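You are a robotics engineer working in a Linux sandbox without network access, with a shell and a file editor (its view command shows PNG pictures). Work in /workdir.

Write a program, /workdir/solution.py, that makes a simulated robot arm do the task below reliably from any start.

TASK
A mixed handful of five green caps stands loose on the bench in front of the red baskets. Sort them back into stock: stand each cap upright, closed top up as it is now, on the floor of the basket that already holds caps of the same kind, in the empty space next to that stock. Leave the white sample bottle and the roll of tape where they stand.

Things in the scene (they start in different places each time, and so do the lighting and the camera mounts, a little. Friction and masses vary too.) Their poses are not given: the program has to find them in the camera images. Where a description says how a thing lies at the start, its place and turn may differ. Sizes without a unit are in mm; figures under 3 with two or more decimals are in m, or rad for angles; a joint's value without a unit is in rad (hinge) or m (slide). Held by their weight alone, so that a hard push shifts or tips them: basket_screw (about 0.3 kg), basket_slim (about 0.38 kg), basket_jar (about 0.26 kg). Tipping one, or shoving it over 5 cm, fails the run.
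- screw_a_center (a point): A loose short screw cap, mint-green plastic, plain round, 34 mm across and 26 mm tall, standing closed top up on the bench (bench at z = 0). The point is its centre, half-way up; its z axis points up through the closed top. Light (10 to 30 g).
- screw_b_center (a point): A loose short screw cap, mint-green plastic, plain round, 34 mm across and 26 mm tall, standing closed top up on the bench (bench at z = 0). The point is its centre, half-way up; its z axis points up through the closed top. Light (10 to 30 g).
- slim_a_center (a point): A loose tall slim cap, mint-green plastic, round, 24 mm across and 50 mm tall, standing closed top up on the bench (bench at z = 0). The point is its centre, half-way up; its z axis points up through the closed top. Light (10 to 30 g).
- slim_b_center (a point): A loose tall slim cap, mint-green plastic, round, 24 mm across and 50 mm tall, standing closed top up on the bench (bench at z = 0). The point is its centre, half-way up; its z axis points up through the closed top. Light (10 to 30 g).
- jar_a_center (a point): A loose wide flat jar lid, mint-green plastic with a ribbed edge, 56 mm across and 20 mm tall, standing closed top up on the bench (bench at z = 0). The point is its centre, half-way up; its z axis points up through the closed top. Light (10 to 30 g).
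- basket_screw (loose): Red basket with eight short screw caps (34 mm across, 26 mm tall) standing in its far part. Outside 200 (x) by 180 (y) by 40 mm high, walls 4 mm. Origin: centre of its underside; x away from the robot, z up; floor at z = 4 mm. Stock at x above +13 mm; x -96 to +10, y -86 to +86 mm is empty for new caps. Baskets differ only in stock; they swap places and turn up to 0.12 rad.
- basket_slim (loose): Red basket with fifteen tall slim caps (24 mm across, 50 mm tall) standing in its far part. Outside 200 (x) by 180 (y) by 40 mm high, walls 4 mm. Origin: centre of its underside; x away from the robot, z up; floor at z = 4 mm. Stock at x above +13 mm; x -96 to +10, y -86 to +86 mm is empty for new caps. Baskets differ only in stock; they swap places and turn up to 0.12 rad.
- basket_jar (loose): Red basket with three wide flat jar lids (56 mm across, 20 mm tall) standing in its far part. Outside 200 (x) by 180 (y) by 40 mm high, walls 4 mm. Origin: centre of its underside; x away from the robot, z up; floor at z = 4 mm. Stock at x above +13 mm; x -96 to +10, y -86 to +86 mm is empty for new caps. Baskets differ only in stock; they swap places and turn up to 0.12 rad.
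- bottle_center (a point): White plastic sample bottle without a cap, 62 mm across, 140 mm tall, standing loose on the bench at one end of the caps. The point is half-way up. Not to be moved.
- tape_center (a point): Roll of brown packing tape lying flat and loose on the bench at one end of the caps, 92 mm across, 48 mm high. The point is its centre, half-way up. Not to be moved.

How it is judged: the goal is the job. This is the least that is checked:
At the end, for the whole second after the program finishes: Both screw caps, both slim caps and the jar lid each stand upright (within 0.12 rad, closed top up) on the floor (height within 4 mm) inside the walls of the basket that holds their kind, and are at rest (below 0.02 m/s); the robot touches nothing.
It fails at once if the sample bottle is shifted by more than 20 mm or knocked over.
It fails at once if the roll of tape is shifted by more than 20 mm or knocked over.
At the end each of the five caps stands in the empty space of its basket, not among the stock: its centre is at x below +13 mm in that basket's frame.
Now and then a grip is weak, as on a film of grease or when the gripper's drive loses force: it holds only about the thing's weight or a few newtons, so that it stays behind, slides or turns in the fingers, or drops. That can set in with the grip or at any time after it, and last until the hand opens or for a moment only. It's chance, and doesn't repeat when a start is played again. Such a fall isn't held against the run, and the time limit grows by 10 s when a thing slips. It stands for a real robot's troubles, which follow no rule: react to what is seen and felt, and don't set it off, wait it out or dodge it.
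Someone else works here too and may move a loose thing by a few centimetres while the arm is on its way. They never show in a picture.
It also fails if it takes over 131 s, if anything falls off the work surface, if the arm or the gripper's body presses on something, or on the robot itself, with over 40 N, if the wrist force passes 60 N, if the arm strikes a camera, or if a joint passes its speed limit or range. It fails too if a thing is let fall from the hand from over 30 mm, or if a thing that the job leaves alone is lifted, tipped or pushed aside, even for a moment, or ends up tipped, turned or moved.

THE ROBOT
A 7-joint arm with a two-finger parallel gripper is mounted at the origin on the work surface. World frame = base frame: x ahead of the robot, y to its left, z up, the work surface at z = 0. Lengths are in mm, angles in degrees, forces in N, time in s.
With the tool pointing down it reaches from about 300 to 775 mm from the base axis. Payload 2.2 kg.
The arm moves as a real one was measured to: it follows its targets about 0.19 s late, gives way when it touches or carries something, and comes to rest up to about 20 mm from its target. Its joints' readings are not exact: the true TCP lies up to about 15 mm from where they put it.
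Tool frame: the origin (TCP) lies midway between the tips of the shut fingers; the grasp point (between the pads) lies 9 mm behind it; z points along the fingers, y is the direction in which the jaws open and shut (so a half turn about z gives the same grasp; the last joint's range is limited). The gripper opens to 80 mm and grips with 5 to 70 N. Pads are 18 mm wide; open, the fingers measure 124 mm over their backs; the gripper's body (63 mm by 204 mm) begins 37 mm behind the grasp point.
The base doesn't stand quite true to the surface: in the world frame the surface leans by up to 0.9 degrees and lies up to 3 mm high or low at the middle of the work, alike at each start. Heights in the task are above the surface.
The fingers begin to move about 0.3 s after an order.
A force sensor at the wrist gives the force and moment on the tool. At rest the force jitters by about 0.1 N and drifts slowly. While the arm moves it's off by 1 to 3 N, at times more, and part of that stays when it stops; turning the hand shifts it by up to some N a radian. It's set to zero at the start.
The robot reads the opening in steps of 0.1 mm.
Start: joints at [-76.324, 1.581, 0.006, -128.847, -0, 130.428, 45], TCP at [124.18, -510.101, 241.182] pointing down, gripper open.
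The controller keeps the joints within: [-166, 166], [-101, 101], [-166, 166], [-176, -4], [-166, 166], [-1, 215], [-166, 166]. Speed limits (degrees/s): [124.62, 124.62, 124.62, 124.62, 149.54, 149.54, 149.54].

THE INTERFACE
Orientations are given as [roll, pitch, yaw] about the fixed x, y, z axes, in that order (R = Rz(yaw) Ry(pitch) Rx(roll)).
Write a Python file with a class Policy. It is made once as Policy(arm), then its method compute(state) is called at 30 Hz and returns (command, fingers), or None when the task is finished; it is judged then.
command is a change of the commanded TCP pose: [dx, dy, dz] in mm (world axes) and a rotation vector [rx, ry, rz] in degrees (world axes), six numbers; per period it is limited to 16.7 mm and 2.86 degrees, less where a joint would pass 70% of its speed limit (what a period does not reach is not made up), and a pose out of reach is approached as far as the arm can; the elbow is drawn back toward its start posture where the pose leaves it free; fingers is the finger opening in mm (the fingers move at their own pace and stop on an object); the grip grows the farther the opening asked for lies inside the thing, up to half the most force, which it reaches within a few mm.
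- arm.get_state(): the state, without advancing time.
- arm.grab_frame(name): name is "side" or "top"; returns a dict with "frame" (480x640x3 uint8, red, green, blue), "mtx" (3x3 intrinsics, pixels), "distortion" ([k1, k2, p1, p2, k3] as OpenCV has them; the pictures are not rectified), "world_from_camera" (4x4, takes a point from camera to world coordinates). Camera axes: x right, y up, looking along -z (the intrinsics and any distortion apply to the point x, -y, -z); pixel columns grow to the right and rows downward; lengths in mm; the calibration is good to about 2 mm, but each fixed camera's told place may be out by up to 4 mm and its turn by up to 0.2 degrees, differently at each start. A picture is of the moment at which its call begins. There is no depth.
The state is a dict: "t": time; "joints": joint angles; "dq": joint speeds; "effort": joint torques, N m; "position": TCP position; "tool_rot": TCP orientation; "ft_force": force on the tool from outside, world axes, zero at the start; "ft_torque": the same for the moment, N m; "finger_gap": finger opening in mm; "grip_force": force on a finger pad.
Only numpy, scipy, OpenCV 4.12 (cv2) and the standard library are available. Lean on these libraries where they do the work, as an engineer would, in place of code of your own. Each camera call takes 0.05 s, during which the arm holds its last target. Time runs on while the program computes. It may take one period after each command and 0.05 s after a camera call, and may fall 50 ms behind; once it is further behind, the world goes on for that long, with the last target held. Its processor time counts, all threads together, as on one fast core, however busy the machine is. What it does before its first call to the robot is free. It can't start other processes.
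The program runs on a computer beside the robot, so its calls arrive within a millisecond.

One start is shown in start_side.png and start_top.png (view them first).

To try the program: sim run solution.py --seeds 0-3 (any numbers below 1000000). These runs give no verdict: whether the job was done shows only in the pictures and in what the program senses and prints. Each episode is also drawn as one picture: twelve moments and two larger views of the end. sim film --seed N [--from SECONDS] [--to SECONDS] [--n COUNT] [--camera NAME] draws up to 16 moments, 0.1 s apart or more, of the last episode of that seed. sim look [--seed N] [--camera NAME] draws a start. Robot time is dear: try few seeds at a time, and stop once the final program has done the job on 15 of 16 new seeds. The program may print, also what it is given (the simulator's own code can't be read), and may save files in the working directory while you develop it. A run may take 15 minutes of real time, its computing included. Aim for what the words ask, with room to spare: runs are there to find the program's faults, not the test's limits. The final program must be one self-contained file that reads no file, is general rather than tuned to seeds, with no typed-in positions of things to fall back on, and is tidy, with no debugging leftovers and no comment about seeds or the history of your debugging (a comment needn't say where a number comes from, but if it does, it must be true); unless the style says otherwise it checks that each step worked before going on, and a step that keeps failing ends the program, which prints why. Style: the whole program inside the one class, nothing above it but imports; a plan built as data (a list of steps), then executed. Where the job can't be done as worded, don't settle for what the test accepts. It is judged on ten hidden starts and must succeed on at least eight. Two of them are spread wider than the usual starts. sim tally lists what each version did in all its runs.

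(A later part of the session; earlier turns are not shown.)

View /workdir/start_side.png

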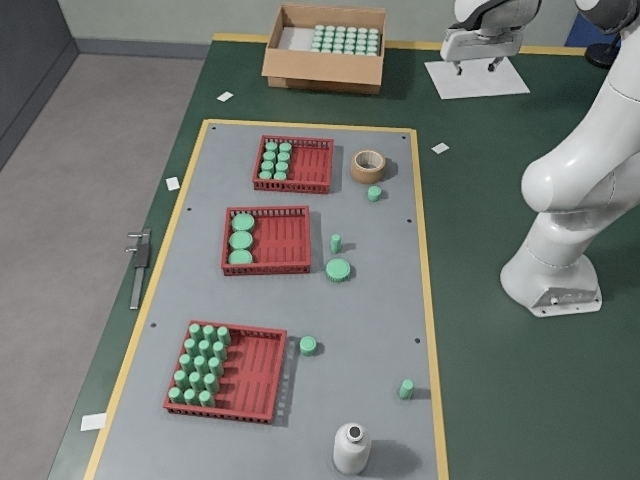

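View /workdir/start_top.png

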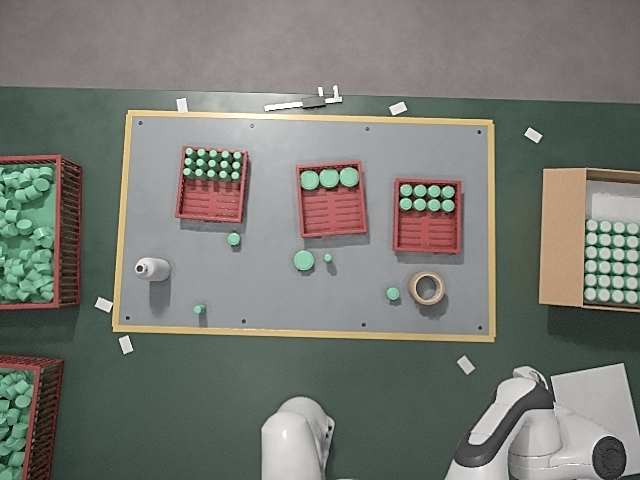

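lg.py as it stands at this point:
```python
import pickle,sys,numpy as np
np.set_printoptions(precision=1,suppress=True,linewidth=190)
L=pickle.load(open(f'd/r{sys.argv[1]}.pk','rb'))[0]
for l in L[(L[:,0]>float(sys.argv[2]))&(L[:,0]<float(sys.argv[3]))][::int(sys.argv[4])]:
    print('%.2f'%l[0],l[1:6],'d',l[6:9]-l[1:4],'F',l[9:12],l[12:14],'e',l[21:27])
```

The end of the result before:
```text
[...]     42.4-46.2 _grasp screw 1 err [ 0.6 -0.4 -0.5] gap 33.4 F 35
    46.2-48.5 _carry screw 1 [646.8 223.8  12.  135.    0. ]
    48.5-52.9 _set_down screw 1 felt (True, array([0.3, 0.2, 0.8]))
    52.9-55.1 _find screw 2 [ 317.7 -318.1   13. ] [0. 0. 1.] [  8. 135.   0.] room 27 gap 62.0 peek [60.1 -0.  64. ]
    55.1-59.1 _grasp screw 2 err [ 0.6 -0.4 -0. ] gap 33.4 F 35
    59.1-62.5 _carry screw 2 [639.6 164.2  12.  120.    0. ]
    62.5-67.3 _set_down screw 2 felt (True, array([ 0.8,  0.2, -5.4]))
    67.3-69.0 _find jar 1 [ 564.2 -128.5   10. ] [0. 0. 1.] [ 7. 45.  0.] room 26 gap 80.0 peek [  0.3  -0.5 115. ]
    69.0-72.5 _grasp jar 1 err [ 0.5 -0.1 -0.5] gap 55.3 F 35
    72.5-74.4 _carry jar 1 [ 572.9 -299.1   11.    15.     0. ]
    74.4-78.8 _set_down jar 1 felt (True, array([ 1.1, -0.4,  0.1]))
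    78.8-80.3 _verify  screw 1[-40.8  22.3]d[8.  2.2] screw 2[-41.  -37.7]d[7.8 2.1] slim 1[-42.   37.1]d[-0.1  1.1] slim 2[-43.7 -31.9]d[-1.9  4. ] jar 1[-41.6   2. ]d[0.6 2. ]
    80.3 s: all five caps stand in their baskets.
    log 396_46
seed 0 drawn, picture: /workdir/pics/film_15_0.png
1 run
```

```bash
cd /workdir; python3 lg.py 396_46 3 7 3; echo; python3 lg.py 396_46 56.5 67.4 3
```

View /workdir/pics/film_15_0.png

```text
3.03 [ 384.3 -233.3   72.2   84.7    0. ] d [-10.9 -10.6   7.1] F [ -6.1 -16.    0.9] [0.4 0. ] e [ 1.1  0.2 -0.9 -0.7  0.1  1. ]
3.13 [ 384.6 -233.    71.2   84.9    0. ] d [-5.2 -5.3  3.5] F [ -6.4 -16.   -0.6] [0.4 0. ] e [ 0.8  0.8  0.  -0.7  0.1  1. ]
3.23 [ 384.6 -233.    67.9   84.9    0. ] d [-1.7 -1.9  3.7] F [ -5.8 -16.4  -0.7] [0.4 0. ] e [ 0.8  0.9  1.  -0.8  0.   1. ]
3.33 [ 384.6 -233.    62.1   84.9    0. ] d [-0.4 -0.8  7.7] F [ -6.1 -16.3  -0.6] [0.4 0. ] e [ 0.4  0.8  2.  -0.7  0.   1. ]
3.43 [ 384.6 -233.    53.9   84.9    0. ] d [-0.1 -1.1 14.3] F [ -6.5 -16.3   0.1] [0.4 0. ] e [ 0.1  1.1  1.3 -0.4  0.   0.7]
3.53 [ 384.6 -233.    43.4   84.9    0. ] d [-0.2 -1.4 21.8] F [ -5.9 -16.1  -0.5] [0.4 0. ] e [ 0.2  1.4 -0.5 -0.2  0.1  0.4]
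3.63 [ 384.6 -233.    34.4   84.9    0. ] d [-0.6 -1.5 25.1] F [ -6.5 -16.8  -0.7] [0.4 0. ] e [ 0.6  1.5 -2.  -0.   0.1  0.1]
3.73 [ 384.6 -233.    27.8   84.9    0. ] d [-1.6 -1.3 22.8] F [ -6.2 -16.4  -0.1] [0.4 0. ] e [ 1.6  1.3 -2.8 -0.   0.2 -0.1]
3.83 [ 384.6 -233.    23.6   84.9    0. ] d [-2.1 -0.8 16.4] F [ -5.8 -16.6   0. ] [0.4 0. ] e [ 2.1  0.8 -2.3 -0.1  0.1 -0.1]
3.93 [ 384.6 -233.    22.    84.9    0. ] d [-1.8 -0.4  8.3] F [ -6.9 -15.9  -1.2] [0.4 0. ] e [ 1.8  0.4 -0.1 -0.2  0.  -0.1]
4.03 [ 384.6 -233.    22.    84.9    0. ] d [-0.8 -0.2  1. ] F [ -6.6 -16.1  -0.4] [0.4 0. ] e [ 0.8  0.2  2.  -0.3 -0.1 -0.1]
4.13 [ 384.6 -233.    21.1   84.9    0. ] d [ 0.5 -0.  -1.7] F [ -5.6 -17.   -0.9] [0.4 0. ] e [-0.5  0.   3.  -0.4 -0.1 -0.1]
4.23 [ 384.6 -233.    19.7   84.9    0. ] d [ 0.9 -0.2 -0.5] F [ -5.8 -16.5  -0.3] [0.4 0. ] e [-0.9  0.2  2.8 -0.4 -0.  -0.1]
4.33 [ 384.6 -233.    18.3   84.9    0. ] d [ 1.2 -0.5  1.1] F [ -6.2 -16.3  -0.5] [0.4 0. ] e [-1.2  0.5  2.3 -0.3  0.1 -0.1]
4.43 [ 384.6 -233.    16.9   84.9    0. ] d [ 1.  -1.1  2.5] F [ -6.3 -16.3  -0.5] [0.4 0. ] e [-1.   1.1  0.9 -0.3  0.1 -0.1]
4.53 [ 384.6 -233.    15.5   84.9    0. ] d [ 0.8 -1.6  3.8] F [ -6.1 -16.4  -0.3] [0.4 0. ] e [-0.8  1.6 -0.4 -0.1  0.  -0.1]
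4.63 [ 384.6 -233.    14.1   84.9    0. ] d [ 0.8 -1.5  4.5] F [ -6.1 -16.4  -0.2] [0.4 0. ] e [-0.8  1.5 -1.2 -0.   0.  -0.2]
4.73 [ 384.6 -233.    12.7   84.9    0. ] d [ 0.8 -1.   4.5] F [ -6.  -16.6   0.1] [0.4 0. ] e [-0.8  1.  -1.1  0.   0.  -0.3]
4.83 [ 384.6 -233.    11.3   84.9    0. ] d [ 0.5 -0.4  3.9] F [ -6.1 -16.5  -0.4] [0.4 0. ] e [-0.5  0.4 -0.5  0.  -0.  -0.4]
4.93 [ 384.6 -233.     9.9   84.9    0. ] d [ 0.  -0.2  3.3] F [ -5.9 -15.9  -0.3] [0.4 0. ] e [-0.   0.2  0.1  0.  -0.  -0.3]
5.03 [ 384.6 -233.     8.5   84.9    0. ] d [-0.5 -0.1  3. ] F [ -6.1 -16.6  -0.4] [0.4 0. ] e [ 0.5  0.1  0.4  0.  -0.  -0.2]
5.13 [ 384.6 -233.     7.1   84.9    0. ] d [-0.7 -0.1  3.2] F [ -6.6 -16.7  -0.6] [0.4 0. ] e [ 0.7  0.1  0.2  0.  -0.  -0. ]
5.23 [ 384.6 -233.     5.7   84.9    0. ] d [-0.4  0.   3.5] F [ -6.2 -16.8   0. ] [0.4 0. ] e [ 0.4 -0.  -0.2  0.  -0.   0. ]
5.33 [ 384.6 -233.     4.3   84.9    0. ] d [-0.1  0.2  3.9] F [ -6.2 -16.4  -0.5] [0.4 0. ] e [ 0.1 -0.2 -0.5  0.1 -0.   0.1]
5.43 [ 384.6 -233.     2.9   84.9    0. ] d [0.1 0.3 3.9] F [ -6.2 -16.6  -0.2] [0.4 0. ] e [-0.1 -0.3 -0.6  0.1 -0.   0.2]
5.53 [ 384.6 -233.     6.9   84.9    0. ] d [ 0.2  0.3 -0.6] F [-11.  -13.1   8.9] [0.4 4.6] e [-0.2 -0.3 -1.5  0.1  0.   0.2]
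5.63 [ 384.6 -233.     9.3   84.9    0. ] d [ 0.2  0.3 -2.9] F [-10.  -14.2   5.1] [0.4 2.6] e [-0.2 -0.3 -2.9  0.1  0.   0.1]
5.73 [ 384.6 -233.    11.9   84.9    0. ] d [ 0.2  0.2 -5.4] F [ -6.1 -16.5  -0.1] [0.4 0. ] e [-0.2 -0.2  0.   0.   0.   0.1]
5.83 [ 384.6 -233.    14.4   84.9    0. ] d [ 0.4 -0.1 -7.6] F [ -6.2 -16.5  -0.6] [0.4 0. ] e [-0.4  0.1  1.4  0.1  0.1  0.1]
5.93 [ 384.6 -233.    17.    84.9    0. ] d [ 0.8 -0.4 -8.4] F [ -5.7 -16.4  -0.3] [0.4 0. ] e [-0.8  0.4  2.2  0.   0.1  0.1]
6.03 [ 384.6 -233.    18.3   84.9    0. ] d [ 1.1 -0.7 -6.8] F [ -6.1 -16.3  -0.4] [0.4 0. ] e [-1.1  0.7  1.8  0.   0.   0.1]
6.13 [ 384.6 -233.    18.3   84.9    0. ] d [ 1.3 -0.8 -3.1] F [ -6.5 -16.7  -0.4] [0.4 0. ] e [-1.3  0.8  0.8  0.   0.   0.1]
6.23 [ 384.6 -233.    18.3   84.9    0. ] d [ 1.1 -0.5 -0.1] F [ -6.4 -16.9  -0.1] [0.4 0. ] e [-1.1  0.5 -0.2  0.1  0.1  0.1]
6.33 [ 384.6 -233.    18.3   84.9    0. ] d [ 0.5 -0.1  1.3] F [ -6.2 -16.4  -0. ] [0.4 0. ] e [-0.5  0.1 -1.3  0.1  0.1  0. ]
6.43 [ 384.6 -233.    18.3   84.9    0. ] d [-0.5  0.2  1.3] F [ -6.3 -16.4  -0.5] [0.4 0. ] e [ 0.5 -0.2 -1.3  0.1  0.   0. ]
6.53 [ 379.  -231.9   12.8   84.9    0. ] d [-1.  -0.   0.5] F [ -6.3 -16.6  -0.2] [0.4 0. ] e [ 1.   0.  -1.1  0.1  0.   0. ]
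6.73 [ 379.  -231.9   18.3   84.9    0. ] d [-0.9  0.1 -5. ] F [ -6.2 -16.3  -0.3] [0.4 0. ] e [ 0.9 -0.1 -1.1  0.1  0.   0. ]
6.83 [ 379.  -231.9   29.2   84.9    0. ] d [ -0.8   0.4 -15.9] F [ -6.3 -16.2  -0.5] [0.4 0. ] e [ 0.8 -0.4 -0.7  0.   0.   0. ]
6.93 [ 379.  -231.9   42.1   84.9    0. ] d [ -1.   -0.1 -27. ] F [ -6.4 -16.2  -0.6] [0.4 0. ] e [ 1.   0.1  0.3 -0.1 -0.1  0.1]

56.52 [ 317.7 -318.1   72.   135.     0. ] d [-0.2  3.8  1.8] F [  1.7 -17.1  -0.1] [62.  0.] e [ 0.2 -3.  -1.8 -0.   0.1 -0.2]
56.62 [ 317.7 -318.1   72.   135.     0. ] d [-0.2  3.3  0.9] F [  1.5 -16.8  -0.3] [62.  0.] e [ 0.2 -3.  -0.9 -0.   0.  -0.2]
56.73 [ 317.7 -318.1   72.   135.     0. ] d [-0.4  2.5  0.1] F [  1.5 -17.2  -0. ] [62.  0.] e [ 0.4 -2.5 -0.1 -0.  -0.  -0.1]
56.83 [ 317.7 -318.1   71.8  135.     0. ] d [-0.4  1.6 -0.2] F [  1.1 -17.3  -0.1] [62.  0.] e [ 0.4 -1.6  0.4 -0.  -0.  -0.1]
56.92 [ 317.7 -318.1   70.4  135.     0. ] d [-0.2  1.   1.3] F [  1.3 -17.1  -0.3] [62.  0.] e [ 0.2 -1.   0.4 -0.  -0.  -0.1]
57.02 [ 317.7 -318.1   67.4  135.     0. ] d [-0.   0.8  4.3] F [  1.1 -16.9  -0.1] [62.  0.] e [ 0.  -0.8  0.3 -0.   0.  -0.1]
57.12 [ 317.7 -318.1   63.   135.     0. ] d [0.2 0.9 8.2] F [  1.1 -16.8  -0. ] [62.  0.] e [-0.2 -0.9 -0.1 -0.   0.1 -0.1]
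57.23 [ 317.7 -318.1   57.1  135.     0. ] d [ 0.5  1.2 12.3] F [  1.6 -16.9  -0.2] [62.  0.] e [-0.5 -1.2 -0.7 -0.   0.2 -0.1]
57.33 [ 317.7 -318.1   50.3  135.     0. ] d [ 0.5  1.5 15.7] F [  1.5 -17.3   0.2] [62.  0.] e [-0.5 -1.5 -1.  -0.1  0.2 -0. ]
57.42 [ 317.7 -318.1   43.4  135.     0. ] d [-0.   1.5 17.3] F [  1.8 -17.1   0. ] [62.  0.] e [ 0.  -1.5 -1.  -0.   0.3  0. ]
57.52 [ 317.7 -318.1   36.6  135.     0. ] d [-0.7  1.2 17.4] F [  1.9 -17.4   0.2] [62.  0.] e [ 0.7 -1.2 -1.  -0.   0.2  0.1]
57.62 [ 317.7 -318.1   29.7  135.     0. ] d [-0.8  1.1 17. ] F [  0.8 -17.2  -0.7] [62.  0.] e [ 0.8 -1.1 -0.5  0.   0.1  0.1]
57.73 [ 317.7 -318.1   22.9  135.     0. ] d [-0.4  1.  16.4] F [  1.  -17.1  -0.6] [62.  0.] e [ 0.4 -1.   0.1  0.   0.   0. ]
57.83 [ 317.7 -318.1   17.   135.     0. ] d [ 0.   0.9 15. ] F [  1.2 -17.1   0.1] [62.  0.] e [-0.  -0.9  0.4  0.   0.  -0. ]
57.92 [ 317.7 -318.1   12.6  135.     0. ] d [ 0.2  0.7 12.5] F [  1.2 -17.   -0.5] [62.  0.] e [-0.2 -0.7  0.5  0.  -0.  -0. ]
58.02 [ 317.7 -318.1    9.6  135.     0. ] d [0.1 0.5 9.2] F [  1.7 -16.7  -0.1] [62.  0.] e [-0.1 -0.5  0.3  0.  -0.   0. ]
58.12 [ 317.7 -318.1    8.2  135.     0. ] d [0.  0.2 5.5] F [  1.5 -16.6  -0.2] [62.  0.] e [-0.  -0.2  0.5 -0.  -0.   0.1]
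58.23 [ 317.7 -318.1    8.   135.     0. ] d [-0.  -0.1  1.8] F [  1.2 -17.3  -0.4] [62.  0.] e [ 0.   0.1  0.8 -0.  -0.1  0.1]
58.33 [ 317.7 -318.1    8.   135.     0. ] d [ 0.1 -0.4 -0.4] F [  1.4 -16.6  -0.3] [62.  0.] e [-0.1  0.4  1.  -0.  -0.1  0.1]
58.42 [ 317.7 -318.1    8.   135.     0. ] d [ 0.1 -0.5 -0.8] F [  1.5 -16.9  -0. ] [62.  0.] e [-0.1  0.5  0.8  0.  -0.1  0.1]
58.52 [ 317.7 -318.1    8.   135.     0. ] d [ 0.2 -0.5 -0.8] F [  1.3 -16.9  -0.2] [62.  0.] e [-0.2  0.5  0.8  0.  -0.1  0.1]
58.62 [ 317.7 -318.1    8.   135.     0. ] d [ 0.2 -0.6 -0.8] F [  1.5 -16.8  -0.2] [62.  0.] e [-0.2  0.6  0.8  0.  -0.1  0.1]
58.73 [ 317.7 -318.1    8.   135.     0. ] d [ 0.2 -0.6 -0.8] F [  1.4 -16.8  -0.3] [55.8  0. ] e [-0.2  0.6  0.   0.  -0.1  0.1]
58.83 [ 317.7 -318.1    8.   135.     0. ] d [ 0.3 -0.7 -0.5] F [  1.6 -16.6  -0.2] [46.3  0. ] e [-0.3  0.7  0.   0.1 -0.1  0.1]
58.92 [ 317.7 -318.1    8.   135.     0. ] d [ 0.6 -0.8 -0.1] F [  1.3 -16.5  -0.4] [36.3  0. ] e [-0.6  0.8  0.   0.1 -0.   0.1]
59.02 [ 317.7 -318.1    8.   135.     0. ] d [ 0.7 -0.5 -0. ] F [  1.2 -16.8  -0.4] [33.4 35. ] e [-0.7  0.5  0.   0.1 -0.   0.1]
59.12 [ 317.7 -318.1   11.2  135.     0. ] d [ 0.6 -0.1 -3.3] F [  1.4 -17.   -0. ] [33.5 19.7] e [-0.6  0.1  0.1  0.1 -0.   0. ]
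59.23 [ 317.7 -318.1   19.1  135.     0. ] d [  0.7   0.1 -11. ] F [  1.3 -16.8  -0.8] [33.8  6.1] e [-0.7 -0.1 -0.1  0.  -0.   0. ]
59.33 [ 317.7 -318.1   30.3  135.     0. ] d [  0.8  -0.2 -20.7] F [  1.4 -16.8  -1.2] [33.8  6. ] e [-0.8  0.2 -0.2  0.1  0.   0. ]
59.42 [ 317.7 -318.1   41.4  135.     0. ] d [  1.5  -0.2 -27.2] F [  1.3 -17.3  -1.2] [33.8  6. ] e [-1.5  0.2  1.2 -0.  -0.  -0.1]
59.52 [ 317.7 -318.1   52.   135.     0. ] d [  2.7  -0.4 -29.2] F [  1.2 -17.8  -1.2] [33.8  6. ] e [-2.7  0.4  3.  -0.1 -0.1 -0.3]
59.62 [ 317.7 -318.1   58.4  135.     0. ] d [  3.4  -1.1 -23.8] F [  1.6 -17.1  -1.2] [33.8  6. ] e [-3.   1.1  2.3 -0.1 -0.1 -0.3]
59.73 [ 318.  -317.5   60.   135.     0. ] d [  2.7  -2.2 -12.4] F [  2.3 -17.   -0.2] [33.8  6. ] e [-3.   1.7  0.5 -0.1  0.  -0.2]
59.83 [ 321.1 -312.9   60.   134.8    0. ] d [-1.4 -6.4 -1.7] F [  0.9 -17.1   0.4] [33.8  6. ] e [-2.   1.2 -1.9  0.1  0.2 -0.1]
59.92 [ 327.3 -303.7   60.   134.6    0. ] d [ -8.7 -14.2   3.9] F [  1.6 -17.5   0.1] [33.8  6. ] e [-0.9 -0.2 -3.   0.3  0.4  0. ]
60.02 [ 336.6 -289.8   60.   134.1    0. ] d [-18.7 -24.2   4.3] F [  0.7 -17.6  -0.9] [33.8  6. ] e [ 1.7 -1.3 -3.   0.2  0.3  0.2]
60.12 [ 348.9 -271.3   60.   133.5    0. ] d [-27.3 -34.9   2.9] F [  0.4 -18.2  -0.9] [33.8  6. ] e [ 2.8 -1.7 -2.9  0.1  0.1  0.2]
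60.23 [ 363.4 -249.7   60.   132.9    0. ] d [-32.3 -44.    2.1] F [  0.8 -16.7  -0.4] [33.8  6. ] e [ 1.5 -2.2 -2.1  0.  -0.1  0.2]
60.33 [ 377.8 -228.1   60.   132.2    0. ] d [-32.9 -47.9   1.8] F [  1.9 -17.5   0.2] [33.8  6. ] e [-1.2 -3.  -1.8  0.  -0.2  0.2]
60.42 [ 392.2 -206.5   60.   131.5    0. ] d [-31.8 -48.1   1.6] F [  0.7 -17.3  -0.2] [33.8  6. ] e [-2.8 -3.  -1.6  0.  -0.2  0. ]
60.52 [ 406.6 -184.9   60.   130.9    0. ] d [-31.5 -47.1   1.6] F [  1.  -16.7  -0.1] [33.8  6. ] e [-3.  -3.  -1.6  0.1 -0.1 -0.1]
60.62 [ 421.  -163.3   60.   130.2    0. ] d [-33.  -46.5   1.8] F [  1.1 -16.9  -1.5] [33.8  6. ] e [-1.6 -3.  -1.8  0.1 -0.1 -0.1]
60.73 [ 435.4 -141.7   60.   129.5    0. ] d [-35.6 -46.6   1.7] F [  1.2 -16.9  -0.9] [33.8  6. ] e [ 1.  -3.  -1.7  0.1 -0.1 -0.1]
60.83 [ 449.8 -120.1   60.   128.8    0. ] d [-36.1 -48.    1.2] F [  1.4 -16.9   0.8] [33.8  6. ] e [ 1.5 -3.  -1.2  0.1  0.2 -0. ]
60.92 [464.3 -98.5  60.  128.2   0. ] d [-35.5 -49.5   0.5] F [  1.7 -16.8   0.9] [33.8  6. ] e [ 0.9 -2.4 -0.5  0.   0.2 -0. ]
61.02 [478.7 -76.9  60.  127.5   0. ] d [-34.9 -50.5  -0. ] F [  0.7 -17.6  -0.2] [33.8  6. ] e [ 0.3 -1.3  0.  -0.   0.1 -0. ]
61.12 [493.1 -55.3  60.  126.8   0. ] d [-34.6 -51.   -0.1] F [  0.9 -18.3  -0.9] [33.8  6. ] e [ 0.  -0.8  0.1 -0.   0.1 -0. ]
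61.23 [507.5 -33.7  60.  126.2   0. ] d [-34.8 -51.    0.1] F [  0.3 -17.3  -0.5] [33.8  6. ] e [ 0.2 -0.8 -0.1  0.   0.  -0. ]
61.33 [521.9 -12.2  60.  125.5   0. ] d [-35.3 -50.8   0.6] F [  0.2 -16.2  -1. ] [33.8  6. ] e [ 0.7 -1.  -0.6  0.   0.1 -0. ]
61.42 [536.3   9.4  60.  124.8   0. ] d [-35.9 -50.9   1.1] F [ -1.  -18.7   0.4] [33.8  6. ] e [ 1.3 -0.9 -1.1  0.   0.1 -0. ]
61.52 [550.8  31.   60.  124.1   0. ] d [-36.3 -51.3   1.5] F [ -0.6 -17.9   0.3] [33.8  6. ] e [ 1.7 -0.5 -1.5  0.   0.1 -0. ]
61.62 [565.2  52.6  60.  123.5   0. ] d [-36.4 -51.9   1.6] F [  0.3 -17.9  -0.7] [33.8  6. ] e [ 1.9  0.1 -1.6  0.   0.1 -0. ]
61.73 [579.6  74.2  60.  122.8   0. ] d [-36.5 -52.3   1.5] F [  1.2 -17.4  -0.7] [33.8  6. ] e [ 1.9  0.5 -1.5  0.   0.  -0. ]
61.83 [594.   95.8  60.  122.1   0. ] d [-36.5 -52.4   1.3] F [ -0.2 -18.2  -0.2] [33.8  6. ] e [ 1.9  0.5 -1.3  0.   0.  -0. ]
61.92 [608.4 117.4  60.  121.5   0. ] d [-36.6 -52.1   1.1] F [ -0.6 -16.9   0.3] [33.8  6. ] e [ 2.   0.3 -1.1 -0.  -0.  -0. ]
62.02 [620.8 135.9  60.  120.9   0. ] d [-34.7 -48.9   1. ] F [ -1.9 -17.3  -1.2] [33.8  6. ] e [ 2.1  0.1 -1.  -0.  -0.  -0. ]
62.12 [630.  149.8  60.  120.4   0. ] d [-29.8 -41.4   1. ] F [  0.2 -18.5   0.4] [33.8  6. ] e [ 2.5  0.3 -1.  -0.1 -0.1 -0.1]
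62.23 [636.2 159.   60.  120.2   0. ] d [-23.1 -31.2   0.6] F [ -0.  -17.3   0.2] [33.8  6. ] e [ 3.   1.2 -0.6 -0.1 -0.1 -0.1]
62.33 [639.3 163.7  60.  120.    0. ] d [-15.2 -20.4  -0.4] F [ -0.8 -17.    0.3] [33.8  6. ] e [ 2.6  1.4  0.4 -0.1 -0.1 -0.1]
62.42 [639.6 164.2  60.  120.    0. ] d [ -7.  -10.1  -1.9] F [ -0.4 -16.    0.1] [33.8  6. ] e [ 1.5  1.7  1.9 -0.1 -0.  -0. ]
62.52 [639.6 164.2  60.  120.    0. ] d [-1.3 -4.2 -3.3] F [ -0.1 -16.5  -0.3] [33.8  6. ] e [ 0.   2.4  3.  -0.2 -0.  -0. ]
62.73 [639.6 164.2  60.  120.    0. ] d [ 3.  -3.2 -3.9] F [ -0.5 -17.9  -0.8] [33.8  6. ] e [-3.   3.   3.  -0.1  0.  -0. ]
62.83 [639.6 164.2  60.  120.    0. ] d [ 3.3 -3.7 -3.7] F [ -1.  -17.6  -0.9] [33.8  6. ] e [-3.   3.   3.  -0.1  0.   0. ]
62.92 [639.6 164.2  60.  120.    0. ] d [ 3.2 -3.4 -3.5] F [ -1.2 -17.5  -0.6] [33.8  6. ] e [-3.   3.   3.  -0.1  0.  -0. ]
63.02 [639.6 164.2  60.  120.    0. ] d [ 3.  -2.6 -2.9] F [ -1.3 -17.6  -0.2] [33.8  6. ] e [-3.   2.6  2.9 -0.   0.  -0.1]
63.12 [639.6 164.2  60.  120.    0. ] d [ 2.5 -1.8 -2.3] F [ -0.6 -17.5   0.2] [33.8  6. ] e [-2.5  1.8  2.3  0.   0.  -0.2]
63.23 [639.6 164.2  60.  120.    0. ] d [ 2.  -1.3 -1.7] F [ -0.8 -17.3  -0.5] [33.8  6. ] e [-2.   1.3  1.7  0.1  0.1 -0.2]
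63.33 [639.6 164.2  60.  120.    0. ] d [ 1.6 -1.2 -1.2] F [ -0.8 -17.4  -0.5] [33.8  6. ] e [-1.6  1.2  1.2  0.1  0.1 -0.2]
63.42 [639.6 164.2  58.8 120.    0. ] d [ 1.3 -1.4  0.3] F [ -1.  -17.4  -0.2] [33.8  6. ] e [-1.3  1.4  1.   0.2  0.1 -0.2]
63.52 [639.6 164.2  55.7 120.    0. ] d [ 1.1 -1.5  3.3] F [ -0.9 -17.5  -0.2] [33.8  6. ] e [-1.1  1.5  1.   0.2  0.  -0.2]
63.62 [639.6 164.2  50.7 120.    0. ] d [ 0.5 -1.6  7.8] F [ -0.8 -17.6  -0.5] [33.8  6. ] e [-0.5  1.6  1.   0.2 -0.  -0.2]
63.73 [639.6 164.2  45.1 120.    0. ] d [ 0.1 -1.7 12.1] F [ -0.4 -17.5  -0.4] [33.8  6. ] e [-0.1  1.7 -0.1  0.2 -0.1 -0.2]
63.83 [639.6 164.2  39.8 120.    0. ] d [-0.2 -1.4 14.3] F [ -0.5 -17.3  -0.3] [33.8  6. ] e [ 0.2  1.4 -1.1  0.2 -0.1 -0.2]
63.92 [639.6 164.2  36.1 120.    0. ] d [-0.6 -1.2 12.6] F [ -1.  -17.7  -0.1] [33.8  6. ] e [ 0.6  1.2 -1.3  0.1 -0.1 -0.2]
64.03 [639.6 164.2  34.2 120.    0. ] d [-1.3 -1.1  7.9] F [ -1.2 -16.8  -0. ] [33.8  6. ] e [ 1.3  1.1 -0.3  0.1 -0.1 -0.2]
64.12 [639.6 164.2  32.3 120.    0. ] d [-1.8 -1.3  3.9] F [ -1.3 -16.8  -0.5] [33.8  6. ] e [ 1.8  1.3  1.1  0.1 -0.1 -0.2]
64.22 [639.6 164.2  29.8 120.    0. ] d [-1.5 -1.2  3. ] F [ -1.1 -17.6  -0.7] [33.8  6. ] e [ 1.5  1.2  1.9  0.1 -0.1 -0.1]
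64.33 [639.6 164.2  27.3 120.    0. ] d [-0.7 -0.9  4.1] F [ -1.3 -17.8   0.1] [33.8  6. ] e [ 0.7  0.9  1.9  0.1 -0.1 -0.1]
64.42 [639.6 164.2  24.8 120.    0. ] d [-0.1 -0.5  5.9] F [ -0.7 -17.6   0.3] [33.8  6. ] e [ 0.1  0.5  0.1  0.  -0.  -0.1]
64.53 [639.6 164.2  22.3 120.    0. ] d [-0.  -0.4  7.1] F [ -1.1 -17.2   0.2] [33.8  6. ] e [ 0.   0.4 -1.1  0.  -0.  -0. ]
64.62 [639.6 164.2  19.8 120.    0. ] d [-0.3 -0.3  7.4] F [ -1.  -17.8   0.1] [33.8  6. ] e [ 0.3  0.3 -1.4  0.  -0.  -0. ]
64.72 [639.6 164.2  17.3 120.    0. ] d [-0.5 -0.3  6.8] F [ -0.7 -17.2  -0.3] [33.8  6. ] e [ 0.5  0.3 -0.8  0.  -0.  -0. ]
64.83 [639.6 164.2  14.8 120.    0. ] d [-0.6 -0.4  5.9] F [ -0.8 -17.5  -0.1] [33.8  6. ] e [ 0.6  0.4  0.1  0.  -0.   0. ]
64.92 [639.6 164.2  12.3 120.    0. ] d [-0.5 -0.4  5.4] F [ -1.1 -17.3  -0.3] [33.8  6. ] e [ 0.5  0.4  0.6  0.  -0.   0. ]
65.03 [639.6 164.2   9.8 120.    0. ] d [-0.3 -0.3  5.5] F [ -1.  -17.7  -0.4] [33.8  6. ] e [ 0.3  0.3  0.5  0.  -0.   0.1]
65.12 [639.6 164.2   7.3 120.    0. ] d [-0.  -0.2  5.9] F [ -1.1 -17.7   0.4] [33.8  6. ] e [0.  0.2 0.1 0.  0.  0.1]
65.22 [639.6 164.2   4.8 120.    0. ] d [ 0.2 -0.1  6.8] F [ -1.2 -17.6   0.2] [33.8  6. ] e [-0.2  0.1 -0.8  0.   0.   0.1]
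65.33 [639.6 164.2   4.  120.    0. ] d [ 0.2 -0.1  5.7] F [ -0.8 -17.8   1. ] [33.8  6. ] e [-0.2  0.1 -1.4  0.   0.   0.1]
65.42 [639.6 164.2   4.  120.    0. ] d [ 0.1 -0.   3.3] F [ -0.6 -17.6  -0.2] [33.8  6. ] e [-0.1  0.  -1.4  0.   0.   0.1]
65.53 [639.6 164.2   6.5 120.    0. ] d [1.  0.2 0.1] F [ -0.9 -17.7   3.1] [33.8  7.1] e [-1.  -0.2 -2.5 -0.   0.2  0.1]
65.62 [639.6 164.2   6.5 120.    0. ] d [1.3 0.3 0.2] F [ -0.8 -17.4   0.6] [33.8  5.8] e [-1.3 -0.3 -0.  -0.   0.2  0.1]
65.72 [639.6 164.2   6.5 120.    0. ] d [1.3 0.3 0.1] F [ -0.9 -17.5   1.1] [33.8  6.1] e [-1.3 -0.3 -0.  -0.   0.2  0.1]
65.83 [639.6 164.2   6.5 120.    0. ] d [1.2 0.3 0.1] F [ -0.9 -17.6   1.3] [33.8  6. ] e [-1.2 -0.3 -0.  -0.   0.2  0.2]
65.92 [639.6 164.2   6.5 120.    0. ] d [1.3 0.3 0.1] F [ -1.  -17.5   1.3] [33.8  6. ] e [-1.3 -0.3 -0.  -0.   0.2  0.2]
66.03 [639.6 164.2   6.5 120.    0. ] d [1.3 0.1 0.1] F [ -2.2 -18.3   2.6] [39.9  1.5] e [-1.3 -0.1 -0.   0.   0.2  0.2]
66.12 [639.6 164.2   6.5 120.    0. ] d [ 1.4 -0.1  0.1] F [ -1.9 -18.2   3.4] [48.   1.9] e [-1.4  0.1 -0.   0.   0.2  0.2]
66.22 [639.6 164.2   6.5 120.    0. ] d [ 1.  -0.4  0.2] F [ -1.6 -18.2   2.6] [49.7  1.3] e [-1.   0.4 -0.   0.   0.1  0.2]
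66.33 [639.6 164.2   6.8 120.    0. ] d [ 0.9 -0.4 -0.1] F [ -1.4 -18.2   2.5] [49.9  1.2] e [-0.9  0.4 -0.3  0.1  0.1  0.2]
66.42 [639.6 164.2  10.  120.    0. ] d [ 0.9 -0.4 -3.2] F [ -1.  -18.2   1.8] [50.   0.9] e [-0.9  0.4 -0.3  0.1  0.1  0.2]
66.53 [639.6 164.2  16.3 120.    0. ] d [ 0.8 -0.3 -9.4] F [ -0.6 -17.7  -0. ] [50.   0.1] e [-0.8  0.3 -0.4  0.1  0.1  0.2]
66.62 [639.6 164.2  25.7 120.    0. ] d [  0.5   0.1 -18.2] F [ -0.8 -17.7  -0.6] [50.  0.] e [-0.5 -0.1  0.8  0.1 -0.   0.1]
66.72 [639.6 164.2  38.3 120.    0. ] d [  0.6   0.8 -27.3] F [ -0.9 -17.9  -0.3] [50.  0.] e [-0.6 -0.8  2.4  0.1 -0.1  0.1]
66.83 [639.6 164.2  52.7 120.    0. ] d [  1.5   1.1 -33.9] F [ -0.9 -17.   -0.7] [50.  0.] e [-1.5 -1.1  2.8  0.1 -0.1  0.1]
66.92 [639.6 164.2  64.2 120.    0. ] d [  2.5   1.2 -33. ] F [ -1.2 -16.1  -0.5] [50.  0.] e [-2.5 -1.2  1.7  0.1 -0.1  0.1]
67.03 [639.6 164.2  72.6 120.    0. ] d [  3.1   1.1 -25.9] F [ -0.1 -17.9  -0.3] [50.  0.] e [-3.  -1.1  0.4  0.1 -0.   0.1]
67.12 [639.6 164.2  77.9 120.    0. ] d [  2.6   1.  -16.2] F [ -0.3 -17.4  -0.2] [50.  0.] e [-2.6 -1.  -1.7  0.1  0.   0.1]
67.22 [639.6 164.2  80.  120.    0. ] d [ 1.1  0.6 -6.8] F [ -0.8 -17.1   1.1] [50.  0.] e [-1.1 -0.6 -3.   0.   0.1  0.1]
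67.33 [638.7 160.4  80.5 119.    0. ] d [ 0.4  4.1 -0.9] F [ -1.3 -17.5   0.5] [50.  0.] e [ 0.6 -0.3 -3.   0.   0.1  0. ]
```

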